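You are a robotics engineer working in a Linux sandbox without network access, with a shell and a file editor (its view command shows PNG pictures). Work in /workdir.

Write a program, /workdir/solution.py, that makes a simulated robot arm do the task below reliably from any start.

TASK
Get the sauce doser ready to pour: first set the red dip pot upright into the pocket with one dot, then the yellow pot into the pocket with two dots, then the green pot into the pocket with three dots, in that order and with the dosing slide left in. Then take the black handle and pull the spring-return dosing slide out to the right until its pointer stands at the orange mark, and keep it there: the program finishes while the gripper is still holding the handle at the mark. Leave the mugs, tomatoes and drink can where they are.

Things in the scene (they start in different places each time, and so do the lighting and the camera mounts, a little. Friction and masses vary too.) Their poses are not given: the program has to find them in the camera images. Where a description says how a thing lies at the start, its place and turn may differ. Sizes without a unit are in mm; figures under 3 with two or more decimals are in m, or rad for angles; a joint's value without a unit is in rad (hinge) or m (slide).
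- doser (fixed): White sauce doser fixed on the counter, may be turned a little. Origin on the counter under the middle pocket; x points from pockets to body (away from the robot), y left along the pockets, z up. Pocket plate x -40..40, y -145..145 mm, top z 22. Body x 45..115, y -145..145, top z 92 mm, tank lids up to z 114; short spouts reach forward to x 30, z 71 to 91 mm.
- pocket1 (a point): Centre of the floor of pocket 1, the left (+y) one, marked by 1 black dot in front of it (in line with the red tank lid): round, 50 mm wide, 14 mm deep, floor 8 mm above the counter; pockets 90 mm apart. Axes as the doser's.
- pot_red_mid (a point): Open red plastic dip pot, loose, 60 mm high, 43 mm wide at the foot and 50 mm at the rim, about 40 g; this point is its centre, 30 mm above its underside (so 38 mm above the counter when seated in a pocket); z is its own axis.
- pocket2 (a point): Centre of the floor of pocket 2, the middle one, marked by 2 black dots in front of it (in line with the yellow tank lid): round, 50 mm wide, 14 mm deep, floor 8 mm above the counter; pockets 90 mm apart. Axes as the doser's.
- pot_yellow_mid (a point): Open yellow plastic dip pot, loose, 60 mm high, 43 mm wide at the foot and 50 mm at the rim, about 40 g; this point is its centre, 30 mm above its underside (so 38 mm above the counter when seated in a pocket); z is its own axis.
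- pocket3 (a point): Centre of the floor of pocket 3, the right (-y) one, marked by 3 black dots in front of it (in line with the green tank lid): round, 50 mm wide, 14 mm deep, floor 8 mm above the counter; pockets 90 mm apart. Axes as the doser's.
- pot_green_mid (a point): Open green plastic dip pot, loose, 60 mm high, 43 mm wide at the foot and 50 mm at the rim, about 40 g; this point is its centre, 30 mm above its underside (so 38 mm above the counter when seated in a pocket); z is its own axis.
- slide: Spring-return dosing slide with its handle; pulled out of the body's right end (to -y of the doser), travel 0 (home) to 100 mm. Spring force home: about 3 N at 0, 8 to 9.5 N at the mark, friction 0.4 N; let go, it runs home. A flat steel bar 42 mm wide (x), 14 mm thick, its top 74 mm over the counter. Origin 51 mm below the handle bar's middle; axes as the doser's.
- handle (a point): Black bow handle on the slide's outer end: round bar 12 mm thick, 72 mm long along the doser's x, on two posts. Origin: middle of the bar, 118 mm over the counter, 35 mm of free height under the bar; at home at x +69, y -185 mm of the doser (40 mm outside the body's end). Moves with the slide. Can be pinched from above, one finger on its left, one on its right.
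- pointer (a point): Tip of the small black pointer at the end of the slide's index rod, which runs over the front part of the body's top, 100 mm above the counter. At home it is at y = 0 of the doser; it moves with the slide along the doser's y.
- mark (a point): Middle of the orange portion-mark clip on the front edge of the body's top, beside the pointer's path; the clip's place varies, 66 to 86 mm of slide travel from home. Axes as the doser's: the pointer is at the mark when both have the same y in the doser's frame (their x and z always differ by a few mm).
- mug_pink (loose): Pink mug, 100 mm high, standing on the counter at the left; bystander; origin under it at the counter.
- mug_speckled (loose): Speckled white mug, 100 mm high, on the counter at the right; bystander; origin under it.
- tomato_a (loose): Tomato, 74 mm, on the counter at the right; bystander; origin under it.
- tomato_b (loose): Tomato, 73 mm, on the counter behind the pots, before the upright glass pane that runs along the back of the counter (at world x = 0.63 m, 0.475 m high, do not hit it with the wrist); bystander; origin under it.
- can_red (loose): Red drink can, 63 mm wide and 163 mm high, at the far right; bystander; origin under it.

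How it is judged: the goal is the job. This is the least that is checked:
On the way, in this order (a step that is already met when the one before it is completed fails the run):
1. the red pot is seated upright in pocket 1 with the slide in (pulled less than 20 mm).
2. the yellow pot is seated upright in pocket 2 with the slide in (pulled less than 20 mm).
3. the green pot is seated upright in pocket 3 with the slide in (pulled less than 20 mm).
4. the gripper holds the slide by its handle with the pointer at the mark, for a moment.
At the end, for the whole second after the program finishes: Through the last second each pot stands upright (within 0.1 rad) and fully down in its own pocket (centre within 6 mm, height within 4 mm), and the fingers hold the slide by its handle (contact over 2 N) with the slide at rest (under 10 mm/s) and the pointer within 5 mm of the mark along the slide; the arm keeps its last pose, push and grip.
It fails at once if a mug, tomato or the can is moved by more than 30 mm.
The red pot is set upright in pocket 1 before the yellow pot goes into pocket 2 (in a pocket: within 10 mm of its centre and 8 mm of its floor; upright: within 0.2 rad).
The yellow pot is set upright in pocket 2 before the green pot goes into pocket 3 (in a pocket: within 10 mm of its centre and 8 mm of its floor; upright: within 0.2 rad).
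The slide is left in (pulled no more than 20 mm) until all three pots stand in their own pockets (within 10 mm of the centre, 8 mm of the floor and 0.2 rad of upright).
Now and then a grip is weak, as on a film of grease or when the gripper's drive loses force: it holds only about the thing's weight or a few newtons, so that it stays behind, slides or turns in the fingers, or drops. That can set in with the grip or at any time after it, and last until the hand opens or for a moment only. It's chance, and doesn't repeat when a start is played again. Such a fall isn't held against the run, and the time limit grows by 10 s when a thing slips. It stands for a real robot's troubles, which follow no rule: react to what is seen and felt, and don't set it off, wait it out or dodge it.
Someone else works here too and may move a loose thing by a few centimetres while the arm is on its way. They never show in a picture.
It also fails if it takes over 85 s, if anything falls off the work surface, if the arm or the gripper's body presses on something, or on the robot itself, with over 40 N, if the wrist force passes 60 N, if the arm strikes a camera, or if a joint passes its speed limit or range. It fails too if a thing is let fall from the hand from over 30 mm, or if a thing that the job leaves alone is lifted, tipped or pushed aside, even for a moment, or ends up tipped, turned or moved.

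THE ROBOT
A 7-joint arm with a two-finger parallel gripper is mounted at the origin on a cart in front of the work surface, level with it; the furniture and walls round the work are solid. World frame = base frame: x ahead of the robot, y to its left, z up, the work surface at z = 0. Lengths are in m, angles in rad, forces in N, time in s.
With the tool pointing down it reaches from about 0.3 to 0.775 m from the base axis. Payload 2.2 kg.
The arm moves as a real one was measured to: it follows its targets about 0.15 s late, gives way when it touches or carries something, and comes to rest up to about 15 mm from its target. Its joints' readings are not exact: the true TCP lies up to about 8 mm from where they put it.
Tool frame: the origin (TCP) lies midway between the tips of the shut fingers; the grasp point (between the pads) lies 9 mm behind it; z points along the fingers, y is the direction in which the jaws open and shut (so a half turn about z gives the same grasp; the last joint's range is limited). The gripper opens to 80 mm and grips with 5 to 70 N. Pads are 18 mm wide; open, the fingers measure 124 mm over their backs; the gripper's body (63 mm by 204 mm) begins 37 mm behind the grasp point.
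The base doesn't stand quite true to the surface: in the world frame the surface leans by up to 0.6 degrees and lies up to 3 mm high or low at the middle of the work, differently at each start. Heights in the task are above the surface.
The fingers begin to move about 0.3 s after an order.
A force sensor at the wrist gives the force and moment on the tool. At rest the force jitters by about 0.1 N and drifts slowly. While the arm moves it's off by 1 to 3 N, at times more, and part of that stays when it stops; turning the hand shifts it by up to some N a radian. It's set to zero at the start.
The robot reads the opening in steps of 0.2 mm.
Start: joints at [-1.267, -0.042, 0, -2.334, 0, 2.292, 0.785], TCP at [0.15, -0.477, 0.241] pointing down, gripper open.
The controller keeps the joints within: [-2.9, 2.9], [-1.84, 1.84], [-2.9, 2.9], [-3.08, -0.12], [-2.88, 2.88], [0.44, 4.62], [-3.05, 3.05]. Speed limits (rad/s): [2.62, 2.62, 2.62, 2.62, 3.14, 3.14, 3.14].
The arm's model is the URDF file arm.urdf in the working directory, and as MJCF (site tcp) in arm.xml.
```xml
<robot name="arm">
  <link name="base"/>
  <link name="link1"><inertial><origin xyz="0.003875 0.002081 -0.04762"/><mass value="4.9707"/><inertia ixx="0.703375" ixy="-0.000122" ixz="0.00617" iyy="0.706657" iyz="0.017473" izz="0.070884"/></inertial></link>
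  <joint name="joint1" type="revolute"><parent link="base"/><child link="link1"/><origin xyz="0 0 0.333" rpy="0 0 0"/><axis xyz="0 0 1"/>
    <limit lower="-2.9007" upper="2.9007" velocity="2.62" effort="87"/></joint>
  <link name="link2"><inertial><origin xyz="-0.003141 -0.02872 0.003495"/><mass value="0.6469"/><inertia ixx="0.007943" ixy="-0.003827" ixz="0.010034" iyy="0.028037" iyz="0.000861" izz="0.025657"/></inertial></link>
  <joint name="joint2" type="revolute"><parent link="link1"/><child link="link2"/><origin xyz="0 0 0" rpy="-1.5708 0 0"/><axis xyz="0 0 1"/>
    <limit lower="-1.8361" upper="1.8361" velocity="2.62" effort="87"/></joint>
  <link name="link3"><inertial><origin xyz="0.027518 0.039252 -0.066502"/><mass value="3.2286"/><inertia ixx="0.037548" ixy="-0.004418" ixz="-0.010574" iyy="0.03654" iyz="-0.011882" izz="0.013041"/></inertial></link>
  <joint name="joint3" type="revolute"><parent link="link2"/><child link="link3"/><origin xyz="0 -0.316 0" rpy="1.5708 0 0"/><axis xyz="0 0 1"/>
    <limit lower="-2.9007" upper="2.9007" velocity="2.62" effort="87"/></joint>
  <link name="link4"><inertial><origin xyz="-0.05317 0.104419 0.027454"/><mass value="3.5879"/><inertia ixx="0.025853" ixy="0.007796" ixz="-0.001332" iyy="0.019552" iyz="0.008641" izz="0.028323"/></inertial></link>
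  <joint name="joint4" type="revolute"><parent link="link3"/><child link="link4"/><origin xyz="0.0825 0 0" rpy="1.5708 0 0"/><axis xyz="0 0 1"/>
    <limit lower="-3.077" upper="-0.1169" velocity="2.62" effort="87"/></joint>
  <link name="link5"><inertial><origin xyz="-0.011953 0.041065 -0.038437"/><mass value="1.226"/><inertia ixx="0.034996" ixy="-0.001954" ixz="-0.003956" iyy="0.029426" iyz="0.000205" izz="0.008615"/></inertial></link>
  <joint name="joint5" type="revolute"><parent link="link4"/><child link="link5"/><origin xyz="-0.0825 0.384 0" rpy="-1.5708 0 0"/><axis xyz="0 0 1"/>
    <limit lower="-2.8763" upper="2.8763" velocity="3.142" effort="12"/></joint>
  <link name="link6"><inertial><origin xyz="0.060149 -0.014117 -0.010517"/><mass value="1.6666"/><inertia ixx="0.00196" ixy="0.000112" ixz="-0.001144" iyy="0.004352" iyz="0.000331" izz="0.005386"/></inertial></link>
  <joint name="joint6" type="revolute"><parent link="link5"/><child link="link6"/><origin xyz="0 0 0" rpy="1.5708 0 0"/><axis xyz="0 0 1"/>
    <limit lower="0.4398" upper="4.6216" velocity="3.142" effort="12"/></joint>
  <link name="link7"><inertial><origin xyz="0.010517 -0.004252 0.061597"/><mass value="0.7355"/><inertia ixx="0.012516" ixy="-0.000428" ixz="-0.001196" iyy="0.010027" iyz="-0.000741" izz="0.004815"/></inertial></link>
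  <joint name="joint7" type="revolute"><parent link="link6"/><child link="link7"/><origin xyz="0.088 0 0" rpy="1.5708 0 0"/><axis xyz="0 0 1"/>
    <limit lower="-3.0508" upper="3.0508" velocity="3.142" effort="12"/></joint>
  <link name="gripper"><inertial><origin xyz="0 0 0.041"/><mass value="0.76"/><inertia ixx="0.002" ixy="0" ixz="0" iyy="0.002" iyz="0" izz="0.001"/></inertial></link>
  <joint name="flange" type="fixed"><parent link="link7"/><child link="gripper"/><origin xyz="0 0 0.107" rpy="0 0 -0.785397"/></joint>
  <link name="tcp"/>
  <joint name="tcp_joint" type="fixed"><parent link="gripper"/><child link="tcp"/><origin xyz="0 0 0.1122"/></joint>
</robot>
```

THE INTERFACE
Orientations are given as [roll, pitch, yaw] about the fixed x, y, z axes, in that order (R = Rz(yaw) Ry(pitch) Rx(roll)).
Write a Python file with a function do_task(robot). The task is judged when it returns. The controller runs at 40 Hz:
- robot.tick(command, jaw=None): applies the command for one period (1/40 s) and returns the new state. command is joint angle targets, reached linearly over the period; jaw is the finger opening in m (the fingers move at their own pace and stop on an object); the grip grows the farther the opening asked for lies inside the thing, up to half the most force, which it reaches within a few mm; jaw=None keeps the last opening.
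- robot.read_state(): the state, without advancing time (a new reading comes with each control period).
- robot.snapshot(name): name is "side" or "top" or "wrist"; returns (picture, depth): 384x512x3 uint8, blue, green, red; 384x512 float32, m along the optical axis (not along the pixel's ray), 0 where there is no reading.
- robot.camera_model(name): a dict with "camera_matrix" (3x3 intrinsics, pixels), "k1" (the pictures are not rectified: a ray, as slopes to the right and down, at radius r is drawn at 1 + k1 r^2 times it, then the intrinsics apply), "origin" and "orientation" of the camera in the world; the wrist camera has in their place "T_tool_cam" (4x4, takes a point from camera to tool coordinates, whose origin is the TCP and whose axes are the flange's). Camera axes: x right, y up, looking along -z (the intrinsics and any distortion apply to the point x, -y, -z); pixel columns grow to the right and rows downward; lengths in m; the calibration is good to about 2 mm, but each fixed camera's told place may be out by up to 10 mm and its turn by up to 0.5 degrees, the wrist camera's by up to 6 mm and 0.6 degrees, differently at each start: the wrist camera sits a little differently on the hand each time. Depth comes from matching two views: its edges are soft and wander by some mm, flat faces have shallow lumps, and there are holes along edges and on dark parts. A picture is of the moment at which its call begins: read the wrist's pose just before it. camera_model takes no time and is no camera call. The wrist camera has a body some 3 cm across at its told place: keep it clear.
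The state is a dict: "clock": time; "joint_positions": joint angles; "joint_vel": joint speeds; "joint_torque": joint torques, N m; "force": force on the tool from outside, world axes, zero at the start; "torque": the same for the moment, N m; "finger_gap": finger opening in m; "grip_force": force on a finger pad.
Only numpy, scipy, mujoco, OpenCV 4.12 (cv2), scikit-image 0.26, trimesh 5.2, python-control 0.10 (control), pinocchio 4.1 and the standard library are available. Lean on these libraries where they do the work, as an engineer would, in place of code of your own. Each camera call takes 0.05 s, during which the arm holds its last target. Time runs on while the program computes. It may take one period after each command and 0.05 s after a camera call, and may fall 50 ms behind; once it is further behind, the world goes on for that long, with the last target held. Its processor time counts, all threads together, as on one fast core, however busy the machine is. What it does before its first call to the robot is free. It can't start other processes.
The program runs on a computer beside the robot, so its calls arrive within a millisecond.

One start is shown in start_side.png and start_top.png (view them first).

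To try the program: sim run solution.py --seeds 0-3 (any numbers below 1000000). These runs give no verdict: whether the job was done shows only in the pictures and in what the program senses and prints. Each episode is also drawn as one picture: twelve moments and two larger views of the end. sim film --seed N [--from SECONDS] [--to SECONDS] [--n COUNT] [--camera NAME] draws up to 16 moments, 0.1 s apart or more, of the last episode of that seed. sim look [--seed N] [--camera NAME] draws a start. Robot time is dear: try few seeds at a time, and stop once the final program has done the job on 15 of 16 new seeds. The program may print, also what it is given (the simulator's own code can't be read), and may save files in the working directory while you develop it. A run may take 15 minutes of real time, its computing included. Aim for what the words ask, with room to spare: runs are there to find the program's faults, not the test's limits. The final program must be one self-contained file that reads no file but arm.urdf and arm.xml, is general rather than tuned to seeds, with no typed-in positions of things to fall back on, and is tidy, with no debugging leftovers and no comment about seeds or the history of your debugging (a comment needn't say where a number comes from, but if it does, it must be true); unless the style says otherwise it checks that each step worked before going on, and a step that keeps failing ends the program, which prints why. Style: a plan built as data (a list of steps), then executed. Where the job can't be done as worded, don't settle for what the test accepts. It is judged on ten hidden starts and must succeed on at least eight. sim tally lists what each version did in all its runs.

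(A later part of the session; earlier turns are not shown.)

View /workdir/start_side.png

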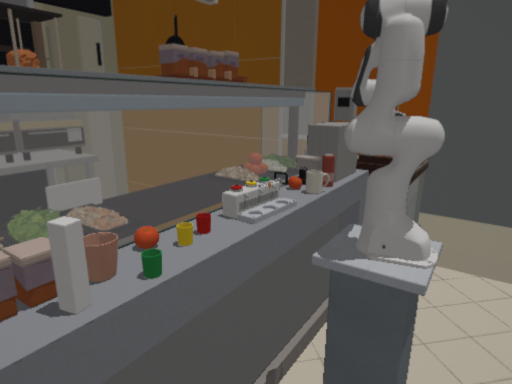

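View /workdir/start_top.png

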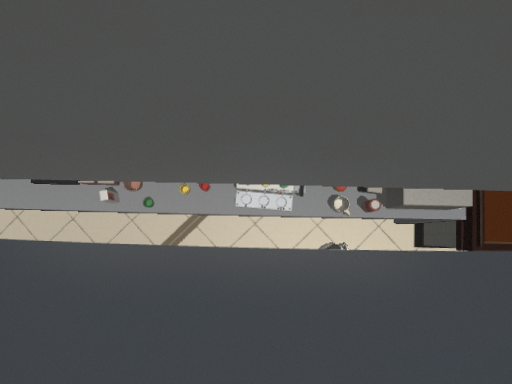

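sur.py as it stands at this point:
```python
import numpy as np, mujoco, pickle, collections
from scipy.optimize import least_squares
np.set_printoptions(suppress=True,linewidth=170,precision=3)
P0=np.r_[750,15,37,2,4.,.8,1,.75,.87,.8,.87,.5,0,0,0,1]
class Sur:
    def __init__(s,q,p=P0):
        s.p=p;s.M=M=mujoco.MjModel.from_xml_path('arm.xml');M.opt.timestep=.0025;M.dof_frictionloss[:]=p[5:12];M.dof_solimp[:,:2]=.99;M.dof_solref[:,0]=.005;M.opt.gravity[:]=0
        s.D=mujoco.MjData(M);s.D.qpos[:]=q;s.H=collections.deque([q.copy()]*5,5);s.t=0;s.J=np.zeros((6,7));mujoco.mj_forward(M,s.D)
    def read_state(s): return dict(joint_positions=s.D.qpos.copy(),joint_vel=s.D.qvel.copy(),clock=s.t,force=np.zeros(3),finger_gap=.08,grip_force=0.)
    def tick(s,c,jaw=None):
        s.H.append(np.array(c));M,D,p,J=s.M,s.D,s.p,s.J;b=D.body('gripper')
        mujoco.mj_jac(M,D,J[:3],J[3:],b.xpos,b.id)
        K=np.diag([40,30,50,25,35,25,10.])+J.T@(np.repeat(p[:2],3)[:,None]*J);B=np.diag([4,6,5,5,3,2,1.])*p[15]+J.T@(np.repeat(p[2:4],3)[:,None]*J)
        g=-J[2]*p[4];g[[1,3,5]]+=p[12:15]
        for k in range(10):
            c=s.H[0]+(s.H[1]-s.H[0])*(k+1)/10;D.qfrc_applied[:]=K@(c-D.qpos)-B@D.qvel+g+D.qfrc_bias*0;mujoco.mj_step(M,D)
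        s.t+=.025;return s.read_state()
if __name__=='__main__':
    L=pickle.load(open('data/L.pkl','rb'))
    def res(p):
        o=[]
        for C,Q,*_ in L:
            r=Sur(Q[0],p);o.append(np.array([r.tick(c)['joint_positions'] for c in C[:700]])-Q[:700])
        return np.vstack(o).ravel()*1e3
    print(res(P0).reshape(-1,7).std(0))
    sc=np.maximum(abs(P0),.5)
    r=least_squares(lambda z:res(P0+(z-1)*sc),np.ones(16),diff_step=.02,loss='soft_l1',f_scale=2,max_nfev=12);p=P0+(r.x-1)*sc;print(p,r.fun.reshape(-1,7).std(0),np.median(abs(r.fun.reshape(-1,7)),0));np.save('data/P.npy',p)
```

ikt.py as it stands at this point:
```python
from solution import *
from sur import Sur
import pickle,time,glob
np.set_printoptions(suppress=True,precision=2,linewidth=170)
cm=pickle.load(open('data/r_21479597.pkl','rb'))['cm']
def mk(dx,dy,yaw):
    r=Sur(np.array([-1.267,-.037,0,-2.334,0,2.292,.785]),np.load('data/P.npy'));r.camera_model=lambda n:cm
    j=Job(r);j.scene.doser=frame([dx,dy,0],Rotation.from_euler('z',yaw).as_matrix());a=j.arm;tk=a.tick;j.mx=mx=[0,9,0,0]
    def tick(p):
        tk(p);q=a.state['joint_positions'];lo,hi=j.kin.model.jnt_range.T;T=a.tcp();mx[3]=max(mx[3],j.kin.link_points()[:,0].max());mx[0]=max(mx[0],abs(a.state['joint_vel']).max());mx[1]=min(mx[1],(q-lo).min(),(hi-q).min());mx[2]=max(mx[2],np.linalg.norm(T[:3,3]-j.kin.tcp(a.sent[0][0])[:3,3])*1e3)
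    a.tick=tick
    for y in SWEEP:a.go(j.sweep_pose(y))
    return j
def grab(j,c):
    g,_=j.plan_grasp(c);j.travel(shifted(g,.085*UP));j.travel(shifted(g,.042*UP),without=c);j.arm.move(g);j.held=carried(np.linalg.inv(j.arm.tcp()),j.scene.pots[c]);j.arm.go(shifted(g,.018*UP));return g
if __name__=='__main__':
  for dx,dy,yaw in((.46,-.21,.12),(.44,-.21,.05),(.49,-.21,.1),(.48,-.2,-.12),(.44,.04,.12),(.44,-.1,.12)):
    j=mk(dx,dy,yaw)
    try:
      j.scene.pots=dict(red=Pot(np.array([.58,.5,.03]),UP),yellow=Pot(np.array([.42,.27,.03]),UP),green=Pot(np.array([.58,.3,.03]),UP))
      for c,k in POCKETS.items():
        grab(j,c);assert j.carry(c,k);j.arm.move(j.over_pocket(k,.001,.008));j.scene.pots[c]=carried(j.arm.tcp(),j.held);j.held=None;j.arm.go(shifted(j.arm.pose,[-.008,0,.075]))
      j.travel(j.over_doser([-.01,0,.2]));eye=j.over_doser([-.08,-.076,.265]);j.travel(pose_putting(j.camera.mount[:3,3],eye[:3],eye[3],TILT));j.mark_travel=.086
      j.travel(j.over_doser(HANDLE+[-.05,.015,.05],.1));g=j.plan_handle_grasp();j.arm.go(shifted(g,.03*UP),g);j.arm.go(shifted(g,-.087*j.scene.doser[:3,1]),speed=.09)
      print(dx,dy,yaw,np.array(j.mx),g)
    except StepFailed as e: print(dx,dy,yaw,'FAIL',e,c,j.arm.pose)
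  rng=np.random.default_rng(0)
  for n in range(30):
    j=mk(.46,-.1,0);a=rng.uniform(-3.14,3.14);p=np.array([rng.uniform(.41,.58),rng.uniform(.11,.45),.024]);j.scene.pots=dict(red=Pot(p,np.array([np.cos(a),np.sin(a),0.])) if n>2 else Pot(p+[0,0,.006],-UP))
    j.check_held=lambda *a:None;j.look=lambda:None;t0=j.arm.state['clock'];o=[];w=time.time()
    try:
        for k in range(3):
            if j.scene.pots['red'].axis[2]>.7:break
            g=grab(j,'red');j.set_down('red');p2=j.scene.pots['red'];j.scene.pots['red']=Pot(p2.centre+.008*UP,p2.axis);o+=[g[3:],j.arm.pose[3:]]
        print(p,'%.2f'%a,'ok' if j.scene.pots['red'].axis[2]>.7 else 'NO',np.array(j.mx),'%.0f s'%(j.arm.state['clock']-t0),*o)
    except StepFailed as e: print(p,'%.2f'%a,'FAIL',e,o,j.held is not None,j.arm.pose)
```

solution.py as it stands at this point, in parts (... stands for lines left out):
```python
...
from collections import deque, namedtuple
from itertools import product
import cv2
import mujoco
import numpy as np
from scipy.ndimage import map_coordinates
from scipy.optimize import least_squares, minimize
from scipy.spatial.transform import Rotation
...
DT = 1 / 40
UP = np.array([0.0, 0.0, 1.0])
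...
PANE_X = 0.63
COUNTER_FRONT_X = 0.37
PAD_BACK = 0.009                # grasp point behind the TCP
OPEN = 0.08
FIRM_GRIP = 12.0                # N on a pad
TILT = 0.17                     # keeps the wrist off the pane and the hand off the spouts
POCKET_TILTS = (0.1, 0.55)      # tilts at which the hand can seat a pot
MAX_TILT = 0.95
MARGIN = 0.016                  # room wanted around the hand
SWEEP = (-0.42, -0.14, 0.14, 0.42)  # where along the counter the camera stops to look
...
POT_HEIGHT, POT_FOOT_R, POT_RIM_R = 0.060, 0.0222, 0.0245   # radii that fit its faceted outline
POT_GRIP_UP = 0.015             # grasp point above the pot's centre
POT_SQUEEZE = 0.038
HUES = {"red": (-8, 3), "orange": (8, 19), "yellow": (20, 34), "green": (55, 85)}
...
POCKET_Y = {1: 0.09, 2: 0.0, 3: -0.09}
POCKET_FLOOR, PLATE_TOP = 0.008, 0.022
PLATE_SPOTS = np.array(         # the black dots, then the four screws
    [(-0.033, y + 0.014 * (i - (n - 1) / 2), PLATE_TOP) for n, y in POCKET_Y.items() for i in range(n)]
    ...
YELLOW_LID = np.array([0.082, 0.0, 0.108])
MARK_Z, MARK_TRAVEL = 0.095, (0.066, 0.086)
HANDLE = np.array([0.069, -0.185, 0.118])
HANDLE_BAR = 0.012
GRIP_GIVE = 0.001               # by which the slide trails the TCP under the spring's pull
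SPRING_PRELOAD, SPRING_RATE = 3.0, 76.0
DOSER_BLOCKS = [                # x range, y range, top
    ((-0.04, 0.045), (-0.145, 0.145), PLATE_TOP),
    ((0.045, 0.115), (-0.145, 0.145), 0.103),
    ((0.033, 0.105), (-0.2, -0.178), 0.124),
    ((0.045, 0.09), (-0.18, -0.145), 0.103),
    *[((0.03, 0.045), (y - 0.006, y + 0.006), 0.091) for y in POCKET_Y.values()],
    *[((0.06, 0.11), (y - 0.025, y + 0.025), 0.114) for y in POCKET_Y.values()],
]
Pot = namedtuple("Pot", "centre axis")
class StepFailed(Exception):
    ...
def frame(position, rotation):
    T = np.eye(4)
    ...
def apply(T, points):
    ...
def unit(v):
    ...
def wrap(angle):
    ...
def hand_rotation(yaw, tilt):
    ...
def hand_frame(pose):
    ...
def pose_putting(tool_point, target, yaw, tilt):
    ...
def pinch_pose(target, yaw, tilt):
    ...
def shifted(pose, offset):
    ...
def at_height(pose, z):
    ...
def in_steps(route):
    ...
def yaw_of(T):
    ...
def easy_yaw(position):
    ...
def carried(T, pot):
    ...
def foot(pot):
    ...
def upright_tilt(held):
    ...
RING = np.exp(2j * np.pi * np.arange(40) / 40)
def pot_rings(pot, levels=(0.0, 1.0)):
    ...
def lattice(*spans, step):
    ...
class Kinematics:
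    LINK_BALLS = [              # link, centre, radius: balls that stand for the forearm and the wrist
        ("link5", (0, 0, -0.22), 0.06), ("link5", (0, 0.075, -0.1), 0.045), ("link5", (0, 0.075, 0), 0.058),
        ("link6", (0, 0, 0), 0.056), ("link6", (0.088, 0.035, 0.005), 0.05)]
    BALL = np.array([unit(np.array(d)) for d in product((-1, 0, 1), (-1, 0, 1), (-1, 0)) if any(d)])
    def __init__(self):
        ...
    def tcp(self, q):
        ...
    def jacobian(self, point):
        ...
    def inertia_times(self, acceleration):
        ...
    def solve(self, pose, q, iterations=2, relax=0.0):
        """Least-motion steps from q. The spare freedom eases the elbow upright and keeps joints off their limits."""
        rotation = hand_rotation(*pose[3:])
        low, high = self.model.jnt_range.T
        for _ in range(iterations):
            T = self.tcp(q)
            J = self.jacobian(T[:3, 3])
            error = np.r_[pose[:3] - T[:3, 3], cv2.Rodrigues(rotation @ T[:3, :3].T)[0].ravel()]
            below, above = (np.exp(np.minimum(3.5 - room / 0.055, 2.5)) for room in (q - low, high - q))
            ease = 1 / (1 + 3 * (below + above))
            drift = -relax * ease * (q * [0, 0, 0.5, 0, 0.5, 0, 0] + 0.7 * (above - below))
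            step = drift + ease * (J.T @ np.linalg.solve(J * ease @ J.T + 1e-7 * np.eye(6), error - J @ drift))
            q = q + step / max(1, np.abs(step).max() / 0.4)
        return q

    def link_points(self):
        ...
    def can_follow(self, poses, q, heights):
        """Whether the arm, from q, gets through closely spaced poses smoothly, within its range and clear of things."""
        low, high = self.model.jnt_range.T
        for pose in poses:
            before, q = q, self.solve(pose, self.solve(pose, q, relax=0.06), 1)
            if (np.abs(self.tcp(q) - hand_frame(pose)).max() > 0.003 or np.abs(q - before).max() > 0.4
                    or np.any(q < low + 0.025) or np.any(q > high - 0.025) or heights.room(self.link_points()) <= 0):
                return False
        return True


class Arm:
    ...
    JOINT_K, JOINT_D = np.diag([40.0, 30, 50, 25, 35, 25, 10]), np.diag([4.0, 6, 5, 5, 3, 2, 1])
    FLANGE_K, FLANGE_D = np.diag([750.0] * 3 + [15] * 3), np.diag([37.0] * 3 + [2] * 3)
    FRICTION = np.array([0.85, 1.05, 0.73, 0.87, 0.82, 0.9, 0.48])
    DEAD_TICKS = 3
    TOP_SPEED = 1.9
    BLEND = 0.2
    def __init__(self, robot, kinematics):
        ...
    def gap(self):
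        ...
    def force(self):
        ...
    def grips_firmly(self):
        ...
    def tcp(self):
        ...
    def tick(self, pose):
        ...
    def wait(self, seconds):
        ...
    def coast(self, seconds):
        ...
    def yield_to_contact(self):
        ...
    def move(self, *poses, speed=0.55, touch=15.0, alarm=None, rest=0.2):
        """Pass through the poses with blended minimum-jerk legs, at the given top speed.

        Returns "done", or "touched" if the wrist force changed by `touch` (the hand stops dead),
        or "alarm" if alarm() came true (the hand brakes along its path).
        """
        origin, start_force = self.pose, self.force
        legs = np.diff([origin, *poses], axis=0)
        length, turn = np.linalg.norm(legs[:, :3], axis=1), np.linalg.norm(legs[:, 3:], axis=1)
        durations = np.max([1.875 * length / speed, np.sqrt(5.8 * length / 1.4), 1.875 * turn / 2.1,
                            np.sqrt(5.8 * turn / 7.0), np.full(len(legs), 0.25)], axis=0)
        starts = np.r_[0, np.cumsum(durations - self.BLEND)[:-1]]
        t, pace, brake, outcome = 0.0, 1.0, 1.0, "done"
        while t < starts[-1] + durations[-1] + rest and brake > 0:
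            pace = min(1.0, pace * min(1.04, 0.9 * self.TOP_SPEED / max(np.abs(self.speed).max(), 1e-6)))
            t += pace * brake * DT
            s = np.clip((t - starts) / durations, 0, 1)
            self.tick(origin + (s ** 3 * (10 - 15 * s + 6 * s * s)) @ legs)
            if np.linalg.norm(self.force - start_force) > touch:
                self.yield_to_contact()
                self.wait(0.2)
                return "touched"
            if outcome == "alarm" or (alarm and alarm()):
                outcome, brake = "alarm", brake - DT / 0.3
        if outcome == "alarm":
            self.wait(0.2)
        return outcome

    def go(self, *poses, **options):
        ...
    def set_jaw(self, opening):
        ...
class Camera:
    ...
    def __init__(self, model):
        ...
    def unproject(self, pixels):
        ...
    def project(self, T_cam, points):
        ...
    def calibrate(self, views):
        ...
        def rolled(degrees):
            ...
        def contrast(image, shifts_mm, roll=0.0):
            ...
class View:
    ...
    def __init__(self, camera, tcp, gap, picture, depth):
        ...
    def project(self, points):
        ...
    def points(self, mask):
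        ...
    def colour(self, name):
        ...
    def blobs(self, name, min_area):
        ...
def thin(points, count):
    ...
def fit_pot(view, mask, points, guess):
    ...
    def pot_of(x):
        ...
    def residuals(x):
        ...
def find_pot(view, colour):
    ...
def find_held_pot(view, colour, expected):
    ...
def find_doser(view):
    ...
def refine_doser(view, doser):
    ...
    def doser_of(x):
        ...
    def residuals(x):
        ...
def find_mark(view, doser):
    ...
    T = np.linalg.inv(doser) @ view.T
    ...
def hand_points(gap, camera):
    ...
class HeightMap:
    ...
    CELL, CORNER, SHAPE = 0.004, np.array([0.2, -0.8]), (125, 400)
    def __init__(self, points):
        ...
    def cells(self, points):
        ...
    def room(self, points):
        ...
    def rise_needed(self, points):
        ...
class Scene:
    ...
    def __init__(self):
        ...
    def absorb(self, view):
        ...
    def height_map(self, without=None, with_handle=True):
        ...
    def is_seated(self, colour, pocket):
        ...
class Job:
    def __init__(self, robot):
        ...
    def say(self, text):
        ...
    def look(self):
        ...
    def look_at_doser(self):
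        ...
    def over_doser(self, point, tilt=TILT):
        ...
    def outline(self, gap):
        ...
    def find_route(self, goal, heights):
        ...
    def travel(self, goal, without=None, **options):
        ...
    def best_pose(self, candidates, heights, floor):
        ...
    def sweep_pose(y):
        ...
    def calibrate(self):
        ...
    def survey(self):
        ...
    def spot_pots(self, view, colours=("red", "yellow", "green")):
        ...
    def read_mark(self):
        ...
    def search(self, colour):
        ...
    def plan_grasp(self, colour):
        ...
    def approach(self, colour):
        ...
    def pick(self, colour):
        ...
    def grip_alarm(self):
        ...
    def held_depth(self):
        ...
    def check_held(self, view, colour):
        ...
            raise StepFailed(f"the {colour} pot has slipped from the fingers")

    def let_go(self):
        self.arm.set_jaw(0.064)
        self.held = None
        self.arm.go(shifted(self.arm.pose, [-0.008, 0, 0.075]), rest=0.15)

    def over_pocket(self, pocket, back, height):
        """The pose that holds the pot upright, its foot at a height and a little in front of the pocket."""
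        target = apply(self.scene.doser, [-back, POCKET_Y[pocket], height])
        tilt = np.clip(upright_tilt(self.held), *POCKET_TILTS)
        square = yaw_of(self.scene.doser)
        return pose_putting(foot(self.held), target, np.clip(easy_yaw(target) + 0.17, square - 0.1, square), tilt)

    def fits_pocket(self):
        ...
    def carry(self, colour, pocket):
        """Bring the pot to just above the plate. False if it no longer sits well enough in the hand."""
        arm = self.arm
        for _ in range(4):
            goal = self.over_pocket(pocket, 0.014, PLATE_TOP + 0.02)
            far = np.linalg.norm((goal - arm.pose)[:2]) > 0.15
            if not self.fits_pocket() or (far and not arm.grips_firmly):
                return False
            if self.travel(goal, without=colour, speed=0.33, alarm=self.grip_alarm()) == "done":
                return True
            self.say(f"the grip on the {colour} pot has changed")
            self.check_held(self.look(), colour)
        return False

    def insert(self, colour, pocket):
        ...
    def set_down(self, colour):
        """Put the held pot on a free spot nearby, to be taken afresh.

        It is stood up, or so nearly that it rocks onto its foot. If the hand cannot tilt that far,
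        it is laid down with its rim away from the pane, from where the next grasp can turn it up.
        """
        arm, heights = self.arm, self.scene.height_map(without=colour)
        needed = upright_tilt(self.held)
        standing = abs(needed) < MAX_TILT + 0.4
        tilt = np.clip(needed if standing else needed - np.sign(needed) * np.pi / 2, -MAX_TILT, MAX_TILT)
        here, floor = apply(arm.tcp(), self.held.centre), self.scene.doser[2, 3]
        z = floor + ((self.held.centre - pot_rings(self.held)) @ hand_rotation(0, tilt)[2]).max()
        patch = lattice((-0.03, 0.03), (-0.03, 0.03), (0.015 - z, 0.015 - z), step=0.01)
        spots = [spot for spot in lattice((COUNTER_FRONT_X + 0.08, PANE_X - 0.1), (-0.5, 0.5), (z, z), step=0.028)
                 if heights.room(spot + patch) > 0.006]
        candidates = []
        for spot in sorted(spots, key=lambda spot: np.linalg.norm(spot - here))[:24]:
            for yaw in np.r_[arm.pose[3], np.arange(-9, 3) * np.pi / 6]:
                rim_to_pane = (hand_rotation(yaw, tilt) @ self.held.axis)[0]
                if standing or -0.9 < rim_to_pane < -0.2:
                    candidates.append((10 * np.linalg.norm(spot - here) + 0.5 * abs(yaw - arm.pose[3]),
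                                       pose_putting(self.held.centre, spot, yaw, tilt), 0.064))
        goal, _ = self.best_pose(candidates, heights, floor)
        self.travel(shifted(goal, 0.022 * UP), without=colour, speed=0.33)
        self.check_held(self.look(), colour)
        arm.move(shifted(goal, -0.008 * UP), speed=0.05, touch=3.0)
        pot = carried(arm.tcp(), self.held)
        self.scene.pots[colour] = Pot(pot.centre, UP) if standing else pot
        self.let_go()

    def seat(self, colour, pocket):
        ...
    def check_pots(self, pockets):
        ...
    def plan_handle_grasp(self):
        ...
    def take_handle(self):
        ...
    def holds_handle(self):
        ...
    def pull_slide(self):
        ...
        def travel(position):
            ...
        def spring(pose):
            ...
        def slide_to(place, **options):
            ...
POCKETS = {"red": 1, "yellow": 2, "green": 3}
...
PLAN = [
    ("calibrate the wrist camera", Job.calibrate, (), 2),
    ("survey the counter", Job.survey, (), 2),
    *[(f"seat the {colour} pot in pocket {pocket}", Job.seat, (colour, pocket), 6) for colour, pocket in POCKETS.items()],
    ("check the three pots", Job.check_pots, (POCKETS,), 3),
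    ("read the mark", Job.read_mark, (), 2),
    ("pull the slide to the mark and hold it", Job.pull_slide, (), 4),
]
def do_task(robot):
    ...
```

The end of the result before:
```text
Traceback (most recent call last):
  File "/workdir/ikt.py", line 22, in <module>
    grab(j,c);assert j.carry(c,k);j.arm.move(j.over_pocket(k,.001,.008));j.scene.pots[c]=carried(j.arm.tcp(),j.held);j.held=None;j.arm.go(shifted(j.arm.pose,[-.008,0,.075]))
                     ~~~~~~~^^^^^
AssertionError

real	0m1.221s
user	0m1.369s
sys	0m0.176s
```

```bash
cd /workdir; sed -i 's/grip_force=0\./grip_force=35./' sur.py; time python3 ikt.py
```

```text
Still running in the background as job /tmp/bash_jobs.1000/382965f92a28 (pid 2303).
```

```bash
cd /workdir; kill -- -$(cat /tmp/bash_jobs.1000/382965f92a28/pid); cat /tmp/bash_jobs.1000/382965f92a28/stdout | tail; sed -i 's|pace = min(1.0, pace \* min(1.04, 0.9 \* self.TOP_SPEED / max(np.abs(self.speed).max(), 1e-6)))|pace = np.clip(pace * min(1.04, 0.9 * self.TOP_SPEED / max(np.abs(self.speed).max(), 1e-6)), 0.25, 1)|' solution.py; grep -n "pace =" solution.py; time OMP_NUM_THREADS=1 timeout 300 python3 -u ikt.py
```

```text
315:            pace = np.clip(pace * min(1.04, 0.9 * self.TOP_SPEED / max(np.abs(self.speed).max(), 1e-6)), 0.25, 1)
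0.46 -0.21 0.12 [1.9  0.03 5.14 0.59] [ 0.55 -0.39  0.11  0.12  0.1 ]
0.44 -0.21 0.05 FAIL there is no way for the arm to get there green [0.58 0.3  0.05 0.   0.17]
0.49 -0.21 0.1 [1.86 0.06 5.03 0.6 ] [ 0.57 -0.39  0.11  0.1   0.1 ]
0.48 -0.2 -0.12 [1.73 0.11 5.03 0.59] [ 0.53 -0.39  0.11 -0.12  0.1 ]
0.44 0.04 0.12 [1.73 0.13 5.03 0.59] [ 0.53 -0.14  0.11  0.12  0.1 ]
0.44 -0.1 0.12 FAIL there is no way for the arm to get there green [0.58 0.3  0.05 0.   0.17]
[0.46 0.12 0.02] 0.86 FAIL there is no room for the hand [] True [0.46 0.12 0.05 0.   0.7 ]
[0.55 0.42 0.02] -3.04 FAIL there is no room for the hand [] True [0.55 0.42 0.05 0.   0.7 ]
[0.53 0.29 0.02] 0.67 FAIL there is no room for the hand [] True [0.54 0.29 0.05 0.   0.7 ]
[0.55 0.11 0.02] 2.73 FAIL there is no room for the hand [] False [0.42 0.42 0.3  0.   0.17]
[0.42 0.36 0.02] 2.24 ok [1.96 0.24 7.55 0.51] 8 s [-0.9   0.65] [-1.57 -0.92]
[0.56 0.29 0.02] -2.04 FAIL there is no room for the hand [] False [0.42 0.42 0.3  0.   0.17]
[0.48 0.12 0.02] -1.26 ok [2.   0.24 3.76 0.56] 7 s [-1.26 -0.3 ] [-1.26  0.95]
[0.52 0.33 0.02] -2.36 ok [2.   0.24 7.18 0.55] 10 s [0.78 0.65] [-1.57 -0.92]
[0.48 0.45 0.02] 0.72 ok [1.98 0.24 5.   0.59] 7 s [ 0.72 -0.3 ] [0.72 0.95]
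[0.53 0.33 0.02] 3.02 ok [2.   0.24 7.35 0.56] 9 s [-0.12  0.65] [-1.57 -0.92]
[0.48 0.16 0.02] 1.18 ok [1.98 0.06 4.06 0.59] 8 s [ 1.18 -0.65] [1.05 0.92]
[0.5  0.22 0.02] 1.39 ok [1.95 0.24 5.85 0.58] 8 s [-1.75  0.5 ] [-1.75 -0.95]
[0.56 0.43 0.02] -0.09 ok [2.03 0.24 8.48 0.58] 15 s [-0.09  0.25] [-2.09  0.25] [-2.1  -0.65] [-1.57  0.92]
[0.51 0.22 0.02] -0.89 ok [1.99 0.24 3.88 0.57] 15 s [-0.89  0.  ] [-2.09  0.  ] [-2.09 -0.65] [-1.57  0.92]
[0.47 0.24 0.02] 0.59 ok [1.98 0.24 4.07 0.59] 7 s [ 0.59 -0.3 ] [0.59 0.95]
[0.45 0.32 0.02] 2.45 ok [1.94 0.24 7.64 0.53] 8 s [-0.69  0.65] [-1.57 -0.92]
[0.55 0.38 0.02] -2.61 ok [2.05 0.24 9.05 0.55] 10 s [0.53 0.65] [-1.57 -0.92]
[0.56 0.13 0.02] -1.64 FAIL there is no room for the hand [] False [0.42 0.42 0.3  0.   0.17]
[0.44 0.26 0.02] -1.03 ok [1.97 0.24 3.76 0.57] 8 s [-1.03 -0.65] [-1.03  0.92]
[0.45 0.13 0.02] 1.86 ok [1.95 0.24 4.27 0.51] 8 s [-1.28  0.65] [-1.57 -0.92]
[0.44 0.14 0.02] -0.60 ok [1.98 0.24 5.07 0.56] 8 s [-0.6 -0.3] [-0.6   0.95]
[0.46 0.34 0.02] 0.50 ok [1.98 0.24 5.21 0.59] 7 s [ 0.5 -0.3] [0.5  0.95]
[0.57 0.23 0.02] -1.89 FAIL there is no room for the hand [] False [0.42 0.42 0.3  0.   0.17]
[0.52 0.43 0.02] -2.48 ok [2.04 0.24 9.24 0.55] 10 s [0.66 0.65] [-1.57 -0.92]
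[0.57 0.28 0.02] -0.37 FAIL there is no room for the hand [] False [0.42 0.42 0.3  0.   0.17]
[0.52 0.45 0.02] -0.47 ok [ 1.94  0.24 53.06  0.58] 16 s [-0.47  0.  ] [-2.09  0.  ] [-2.1  -0.65] [-1.57  0.92]
[0.49 0.37 0.02] 2.82 ok [1.94 0.24 5.61 0.57] 8 s [-0.32  0.65] [-1.57 -0.92]
[0.5  0.38 0.02] -0.02 ok [2.02 0.24 9.2  0.57] 15 s [-0.02  0.  ] [-2.09  0.  ] [-2.1  -0.65] [-1.57  0.92]
[0.53 0.35 0.02] -0.54 ok [2.02 0.24 8.85 0.58] 15 s [-0.54  0.25] [-2.09  0.25] [-2.1  -0.65] [-1.57  0.92]
[0.43 0.36 0.02] 2.71 ok [1.96 0.24 7.24 0.53] 8 s [-0.43  0.65] [-1.57 -0.92]

real	0m13.984s
user	0m13.747s
sys	0m0.165s
```

```bash
cd /workdir; cat > dg.py <<'E'
from ikt import *
j=mk(.44,-.1,.12)
j.scene.pots=dict(green=Pot(np.array([.58,.3,.03]),UP),red=Pot(apply(j.scene.doser,[0,.09,.038]),UP),yellow=Pot(apply(j.scene.doser,[0,0,.038]),UP))
grab(j,'green');cf=j.kin.can_follow
def c(poses,q,h):
    r=cf(poses,q,h);print(r)
    for i,p in enumerate(poses):
        b,q=q,j.kin.solve(p,j.kin.solve(p,q,relax=.06),1)
        if i>len(poses)-16:print(p,q,round(abs(q-b).max(),2),abs(j.kin.tcp(q)-hand_frame(p)).max().round(4))
    return r
j.kin.can_follow=c
try:j.carry('green',3)
except StepFailed:pass
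j=mk(.46,-.1,0);j.scene.pots=dict(red=Pot(np.array([.52,.45,.024]),np.array([np.cos(-.47),np.sin(-.47),0])));j.check_held=lambda *a:None;j.look=lambda:None
for k in range(2):
    grab(j,'red');print(np.array(j.mx),j.arm.q);j.set_down('red');print(np.array(j.mx),j.arm.q,j.arm.pose)
E
timeout 100 python3 dg.py | cut -c1-120 | (head -18; echo; tail -4)
```

```text
False
[ 0.47 -0.07  0.17  0.04  0.17] [-0.01 -0.   -0.14 -2.58  0.08  2.75 -2.63] 0.05 0.0
[ 0.47 -0.09  0.17  0.05  0.17] [-0.03 -0.01 -0.15 -2.59  0.1   2.74 -2.67] 0.05 0.0
[ 0.47 -0.1   0.17  0.05  0.17] [-0.05 -0.01 -0.16 -2.59  0.11  2.74 -2.72] 0.05 0.0
[ 0.46 -0.12  0.17  0.05  0.17] [-0.07 -0.01 -0.17 -2.59  0.12  2.74 -2.76] 0.05 0.0
[ 0.46 -0.13  0.17  0.05  0.17] [-0.1  -0.01 -0.19 -2.59  0.14  2.74 -2.81] 0.05 0.0
[ 0.45 -0.15  0.17  0.05  0.17] [-0.12 -0.01 -0.2  -2.59  0.15  2.73 -2.86] 0.05 0.0
[ 0.45 -0.16  0.17  0.05  0.17] [-0.14 -0.01 -0.21 -2.58  0.16  2.73 -2.9 ] 0.05 0.0
[ 0.44 -0.18  0.17  0.06  0.17] [-0.15 -0.01 -0.23 -2.58  0.18  2.72 -2.95] 0.05 0.0
[ 0.44 -0.19  0.17  0.06  0.17] [-0.17 -0.   -0.24 -2.57  0.19  2.72 -2.99] 0.05 0.0
[ 0.44 -0.19  0.15  0.06  0.17] [-0.19  0.04 -0.21 -2.57  0.23  2.76 -3.02] 0.04 0.0
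[ 0.44 -0.19  0.14  0.06  0.17] [-0.28  0.08 -0.12 -2.57  0.25  2.79 -3.05] 0.09 0.0
[ 0.44 -0.19  0.12  0.06  0.17] [-0.38  0.12 -0.02 -2.57  0.26  2.84 -3.05] 0.11 0.0
[ 0.44 -0.19  0.11  0.06  0.17] [-0.48  0.16  0.08 -2.57  0.25  2.88 -3.05] 0.1 0.0
[ 0.44 -0.19  0.09  0.06  0.17] [-0.55  0.2   0.15 -2.57  0.22  2.92 -3.03] 0.07 0.0
[ 0.44 -0.19  0.08  0.06  0.17] [-0.6   0.25  0.19 -2.56  0.18  2.96 -3.01] 0.05 0.0
False
[ 0.44 -0.07  0.16  0.05  0.17] [ 0.12 -0.06 -0.29 -2.69  0.06  2.8  -2.63] 0.05 0.0

[ 0.98  1.6  -0.53 -0.08 -0.08  0.96 -0.02] [ 0.47  0.44  0.1  -1.57  0.92]
```

```bash
cd /workdir; python3 - <<'E'
s=open('solution.py').read()
def sub(a,b):
    global s
    assert a in s,a
    s=s.replace(a,b)
sub("(q * [0, 0, 0.5, 0, 0.5, 0, 0] + 0.7","((q - self.REST) * self.REST_PULL + 0.7")
sub("    BALL = np","    REST, REST_PULL = np.array([0, 0, 0.25, 0, 0, 0, 0]), np.array([0, 0, 0.7, 0, 0.5, 0, 0])\n    STRAIGHTEST_ELBOW = -0.9\n    BALL = np")
sub("eases the elbow upright and","eases the elbow to its rest and")
sub("np.abs(q - before).max() > 0.4\n                    or np.any(q < low + 0.025) or np.any(q > high - 0.025) or heights","np.abs(q - before).max() > 0.3\n                    or np.any(q < low + 0.025) or np.any(q > high - 0.025) or q[3] > self.STRAIGHTEST_ELBOW\n                    or heights")
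sub("def over_pocket(self, pocket, back, height):","def over_pocket(self, pocket, back, height, askew=0.1):")
sub('''a little in front of the pocket."""''','''a little in front of the pocket.

        Where the last joint is short of range, the hand may be turned askew to the doser.
        """''')
sub("easy_yaw(target) + 0.17, square - 0.1, square","easy_yaw(target), square - askew, square")
sub("PLATE_TOP + 0.02)\n","PLATE_TOP + 0.02, askew=0.2)\n")
sub('''                if standing or -0.9 < rim_to_pane < -0.2:
                    candidates.append((10 * np.linalg.norm(spot - here) + 0.5 * abs(yaw - arm.pose[3]),
                                       pose_putting(self.held.centre, spot, yaw, tilt), 0.064))''','''                cost = 10 * np.linalg.norm(spot - here) + 0.5 * abs(yaw - arm.pose[3])
                if standing or -0.9 < rim_to_pane < 0.1:
                    candidates.append((cost, pose_putting(self.held.centre, spot, yaw, tilt), 0.064))''')
open('solution.py','w').write(s)
s=open('ikt.py').read()
s=s.replace("(.44,-.1,.12)):","(.44,-.1,.12),(.43,-.15,.14),(.43,-.22,.14),(.43,-.05,.14),(.47,-.22,.14)):").replace("range(30)","range(45)").replace("uniform(.41,.58)","uniform(.41,.54)")
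open('ikt.py','w').write(s)
E
OMP_NUM_THREADS=1 timeout 300 python3 -u ikt.py
```

```text
0.46 -0.21 0.12 [1.86 0.09 5.17 0.59] [ 0.55 -0.39  0.11  0.12  0.1 ]
0.44 -0.21 0.05 [1.88 0.1  5.17 0.59] [ 0.52 -0.39  0.11  0.05  0.1 ]
0.49 -0.21 0.1 [1.84 0.1  5.17 0.6 ] [ 0.57 -0.39  0.11  0.1   0.1 ]
0.48 -0.2 -0.12 [1.73 0.15 5.17 0.59] [ 0.53 -0.39  0.11 -0.12  0.1 ]
0.44 0.04 0.12 [1.82 0.18 5.17 0.59] [ 0.53 -0.14  0.11  0.12  0.1 ]
0.44 -0.1 0.12 [1.92 0.13 5.17 0.59] [ 0.53 -0.28  0.11  0.12  0.1 ]
0.43 -0.15 0.14 [1.95 0.08 5.17 0.59] [ 0.53 -0.32  0.11  0.14  0.1 ]
0.43 -0.22 0.14 [1.9  0.03 5.17 0.59] [ 0.53 -0.39  0.11  0.14  0.1 ]
0.43 -0.05 0.14 [1.87 0.13 5.17 0.59] [ 0.53 -0.22  0.11  0.14  0.1 ]
0.47 -0.22 0.14 [1.86 0.07 5.28 0.59] [ 0.56 -0.39  0.11  0.14  0.1 ]
[0.45 0.12 0.02] 0.86 NO [1.99 0.21 7.31 0.51] 26 s [0.  0.7] [-4.71 -0.87] [-1.57  0.  ] [-1.57  0.  ] [-1.57  0.  ] [-1.57 -0.  ]
[0.52 0.42 0.02] -3.04 ok [ 1.99  0.21 11.1   0.56] 17 s [0.  0.7] [-1.57 -0.87] [-1.57  0.65] [-1.57 -0.93]
[0.5  0.29 0.02] 0.67 ok [ 2.04  0.21 10.11  0.56] 17 s [0.  0.7] [-1.57 -0.87] [-1.57  0.65] [-1.57 -0.93]
[0.52 0.11 0.02] 2.73 ok [1.95 0.21 5.25 0.54] 8 s [-0.41  0.5 ] [-1.57 -0.95]
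[0.41 0.36 0.02] 2.24 ok [1.96 0.21 7.59 0.51] 8 s [-0.9   0.65] [-1.57 -0.92]
[0.52 0.29 0.02] -2.04 ok [2.01 0.21 6.23 0.55] 10 s [1.1  0.65] [-1.57 -0.92]
[0.46 0.12 0.02] -1.26 ok [1.98 0.21 4.08 0.54] 8 s [-1.26 -0.3 ] [-1.26  0.95]
[0.5  0.33 0.02] -2.36 ok [2.01 0.21 4.51 0.57] 11 s [0.78 0.65] [-1.57 -0.92]
[0.46 0.45 0.02] 0.72 ok [1.97 0.21 6.14 0.58] 7 s [ 0.72 -0.3 ] [0.72 0.95]
[0.5  0.33 0.02] 3.02 ok [1.98 0.21 5.51 0.6 ] 8 s [-0.12  0.65] [-1.57 -0.92]
[0.46 0.16 0.02] 1.18 ok [1.99 0.08 4.08 0.58] 8 s [ 1.18 -0.65] [1.05 0.92]
[0.48 0.22 0.02] 1.39 ok [1.89 0.21 5.4  0.56] 8 s [-1.75  0.65] [-1.75 -0.92]
[0.53 0.43 0.02] -0.09 ok [1.94 0.21 7.67 0.59] 14 s [-0.09  0.  ] [-1.57  0.  ] [-1.57 -0.65] [-1.57  0.92]
[0.48 0.22 0.02] -0.89 ok [1.99 0.21 5.   0.59] 7 s [-0.89 -0.3 ] [-0.89  0.95]
[0.45 0.24 0.02] 0.59 ok [1.98 0.21 4.08 0.58] 7 s [ 0.59 -0.3 ] [0.59 0.95]
[0.44 0.32 0.02] 2.45 ok [1.94 0.21 7.34 0.53] 8 s [-0.69  0.65] [-1.57 -0.92]
[0.52 0.38 0.02] -2.61 ok [1.98 0.21 5.06 0.57] 9 s [0.53 0.65] [-2.09 -0.92]
[0.52 0.13 0.02] -1.64 ok [1.99 0.21 4.36 0.57] 8 s [-1.64 -0.3 ] [-1.64  0.95]
[0.43 0.26 0.02] -1.03 ok [1.98 0.21 4.08 0.56] 8 s [-1.03 -0.65] [-1.03  0.92]
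[0.44 0.13 0.02] 1.86 ok [1.95 0.21 4.66 0.51] 8 s [-1.28  0.65] [-1.57 -0.92]
[0.44 0.14 0.02] -0.60 ok [1.99 0.21 4.08 0.56] 8 s [-0.6 -0.3] [-0.6   0.95]
[0.45 0.34 0.02] 0.50 ok [1.98 0.21 5.02 0.58] 8 s [ 0.5 -0.3] [0.5  0.95]
[0.53 0.23 0.02] -1.89 ok [1.9  0.11 5.15 0.59] 8 s [1.25 0.65] [ 1.25 -0.92]
[0.49 0.43 0.02] -2.48 ok [2.05 0.21 8.49 0.55] 11 s [0.66 0.65] [-1.57 -0.92]
[0.53 0.28 0.02] -0.37 ok [1.99 0.21 4.51 0.6 ] 14 s [-0.37  0.  ] [-1.57  0.  ] [-1.57 -0.65] [-1.57  0.92]
[0.49 0.45 0.02] -0.47 ok [1.94 0.21 8.37 0.56] 14 s [-0.47  0.  ] [-1.57  0.  ] [-1.57 -0.65] [-1.57  0.92]
[0.47 0.37 0.02] 2.82 ok [1.95 0.21 5.2  0.57] 8 s [-0.32  0.65] [-1.57 -0.92]
[0.48 0.38 0.02] -0.02 ok [1.99 0.21 7.61 0.54] 14 s [-0.02  0.  ] [-1.57  0.  ] [-1.57 -0.65] [-1.57  0.92]
[0.51 0.35 0.02] -0.54 ok [1.97 0.21 7.44 0.57] 14 s [-0.54  0.  ] [-1.57  0.  ] [-1.57 -0.65] [-1.57  0.92]
[0.42 0.36 0.02] 2.71 ok [1.96 0.21 6.22 0.53] 8 s [-0.43  0.65] [-1.57 -0.92]
[0.54 0.12 0.02] 2.68 ok [1.96 0.21 5.42 0.59] 8 s [-0.46  0.65] [-1.57 -0.92]
[0.54 0.44 0.02] 2.28 ok [ 1.93  0.21 12.59  0.58] 7 s [-0.86  0.65] [-1.57 -0.92]
[0.54 0.41 0.02] -2.21 ok [2.01 0.21 8.5  0.55] 10 s [0.94 0.65] [-1.57 -0.92]
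[0.47 0.19 0.02] 2.02 ok [1.93 0.21 4.56 0.52] 8 s [-1.12  0.65] [-1.57 -0.92]
[0.53 0.2  0.02] 1.90 ok [1.89 0.21 6.15 0.58] 8 s [-1.25  0.65] [-1.57 -0.92]
[0.47 0.43 0.02] 0.24 ok [1.94 0.21 8.11 0.6 ] 8 s [ 0.24 -0.3 ] [0.24 0.95]
[0.51 0.32 0.02] -2.89 ok [1.98 0.21 6.24 0.59] 9 s [0.26 0.65] [-2.09 -0.92]
[0.5  0.12 0.02] -2.96 FAIL there is no room for the hand [] False [0.42 0.42 0.3  0.   0.17]
[0.48 0.43 0.02] 1.62 ok [1.89 0.21 9.5  0.54] 8 s [-1.52  0.65] [-1.52 -0.92]
[0.52 0.13 0.02] -2.73 FAIL there is no room for the hand [] False [0.42 0.42 0.3  0.   0.17]
[0.47 0.44 0.02] -0.98 ok [1.85 0.21 5.69 0.59] 7 s [-0.98 -0.5 ] [-0.98  0.95]
[0.44 0.19 0.02] 0.39 ok [1.98 0.21 4.08 0.57] 8 s [ 0.39 -0.3 ] [0.39 0.95]
[0.44 0.15 0.02] 2.44 ok [1.93 0.21 4.86 0.52] 8 s [-0.7   0.65] [-1.57 -0.92]
[0.49 0.3  0.02] -1.33 ok [1.96 0.21 4.3  0.58] 8 s [-1.33 -0.65] [-1.33  0.92]
[0.48 0.21 0.02] 1.94 ok [1.96 0.21 4.47 0.57] 8 s [-1.2   0.65] [-1.2  -0.92]
```

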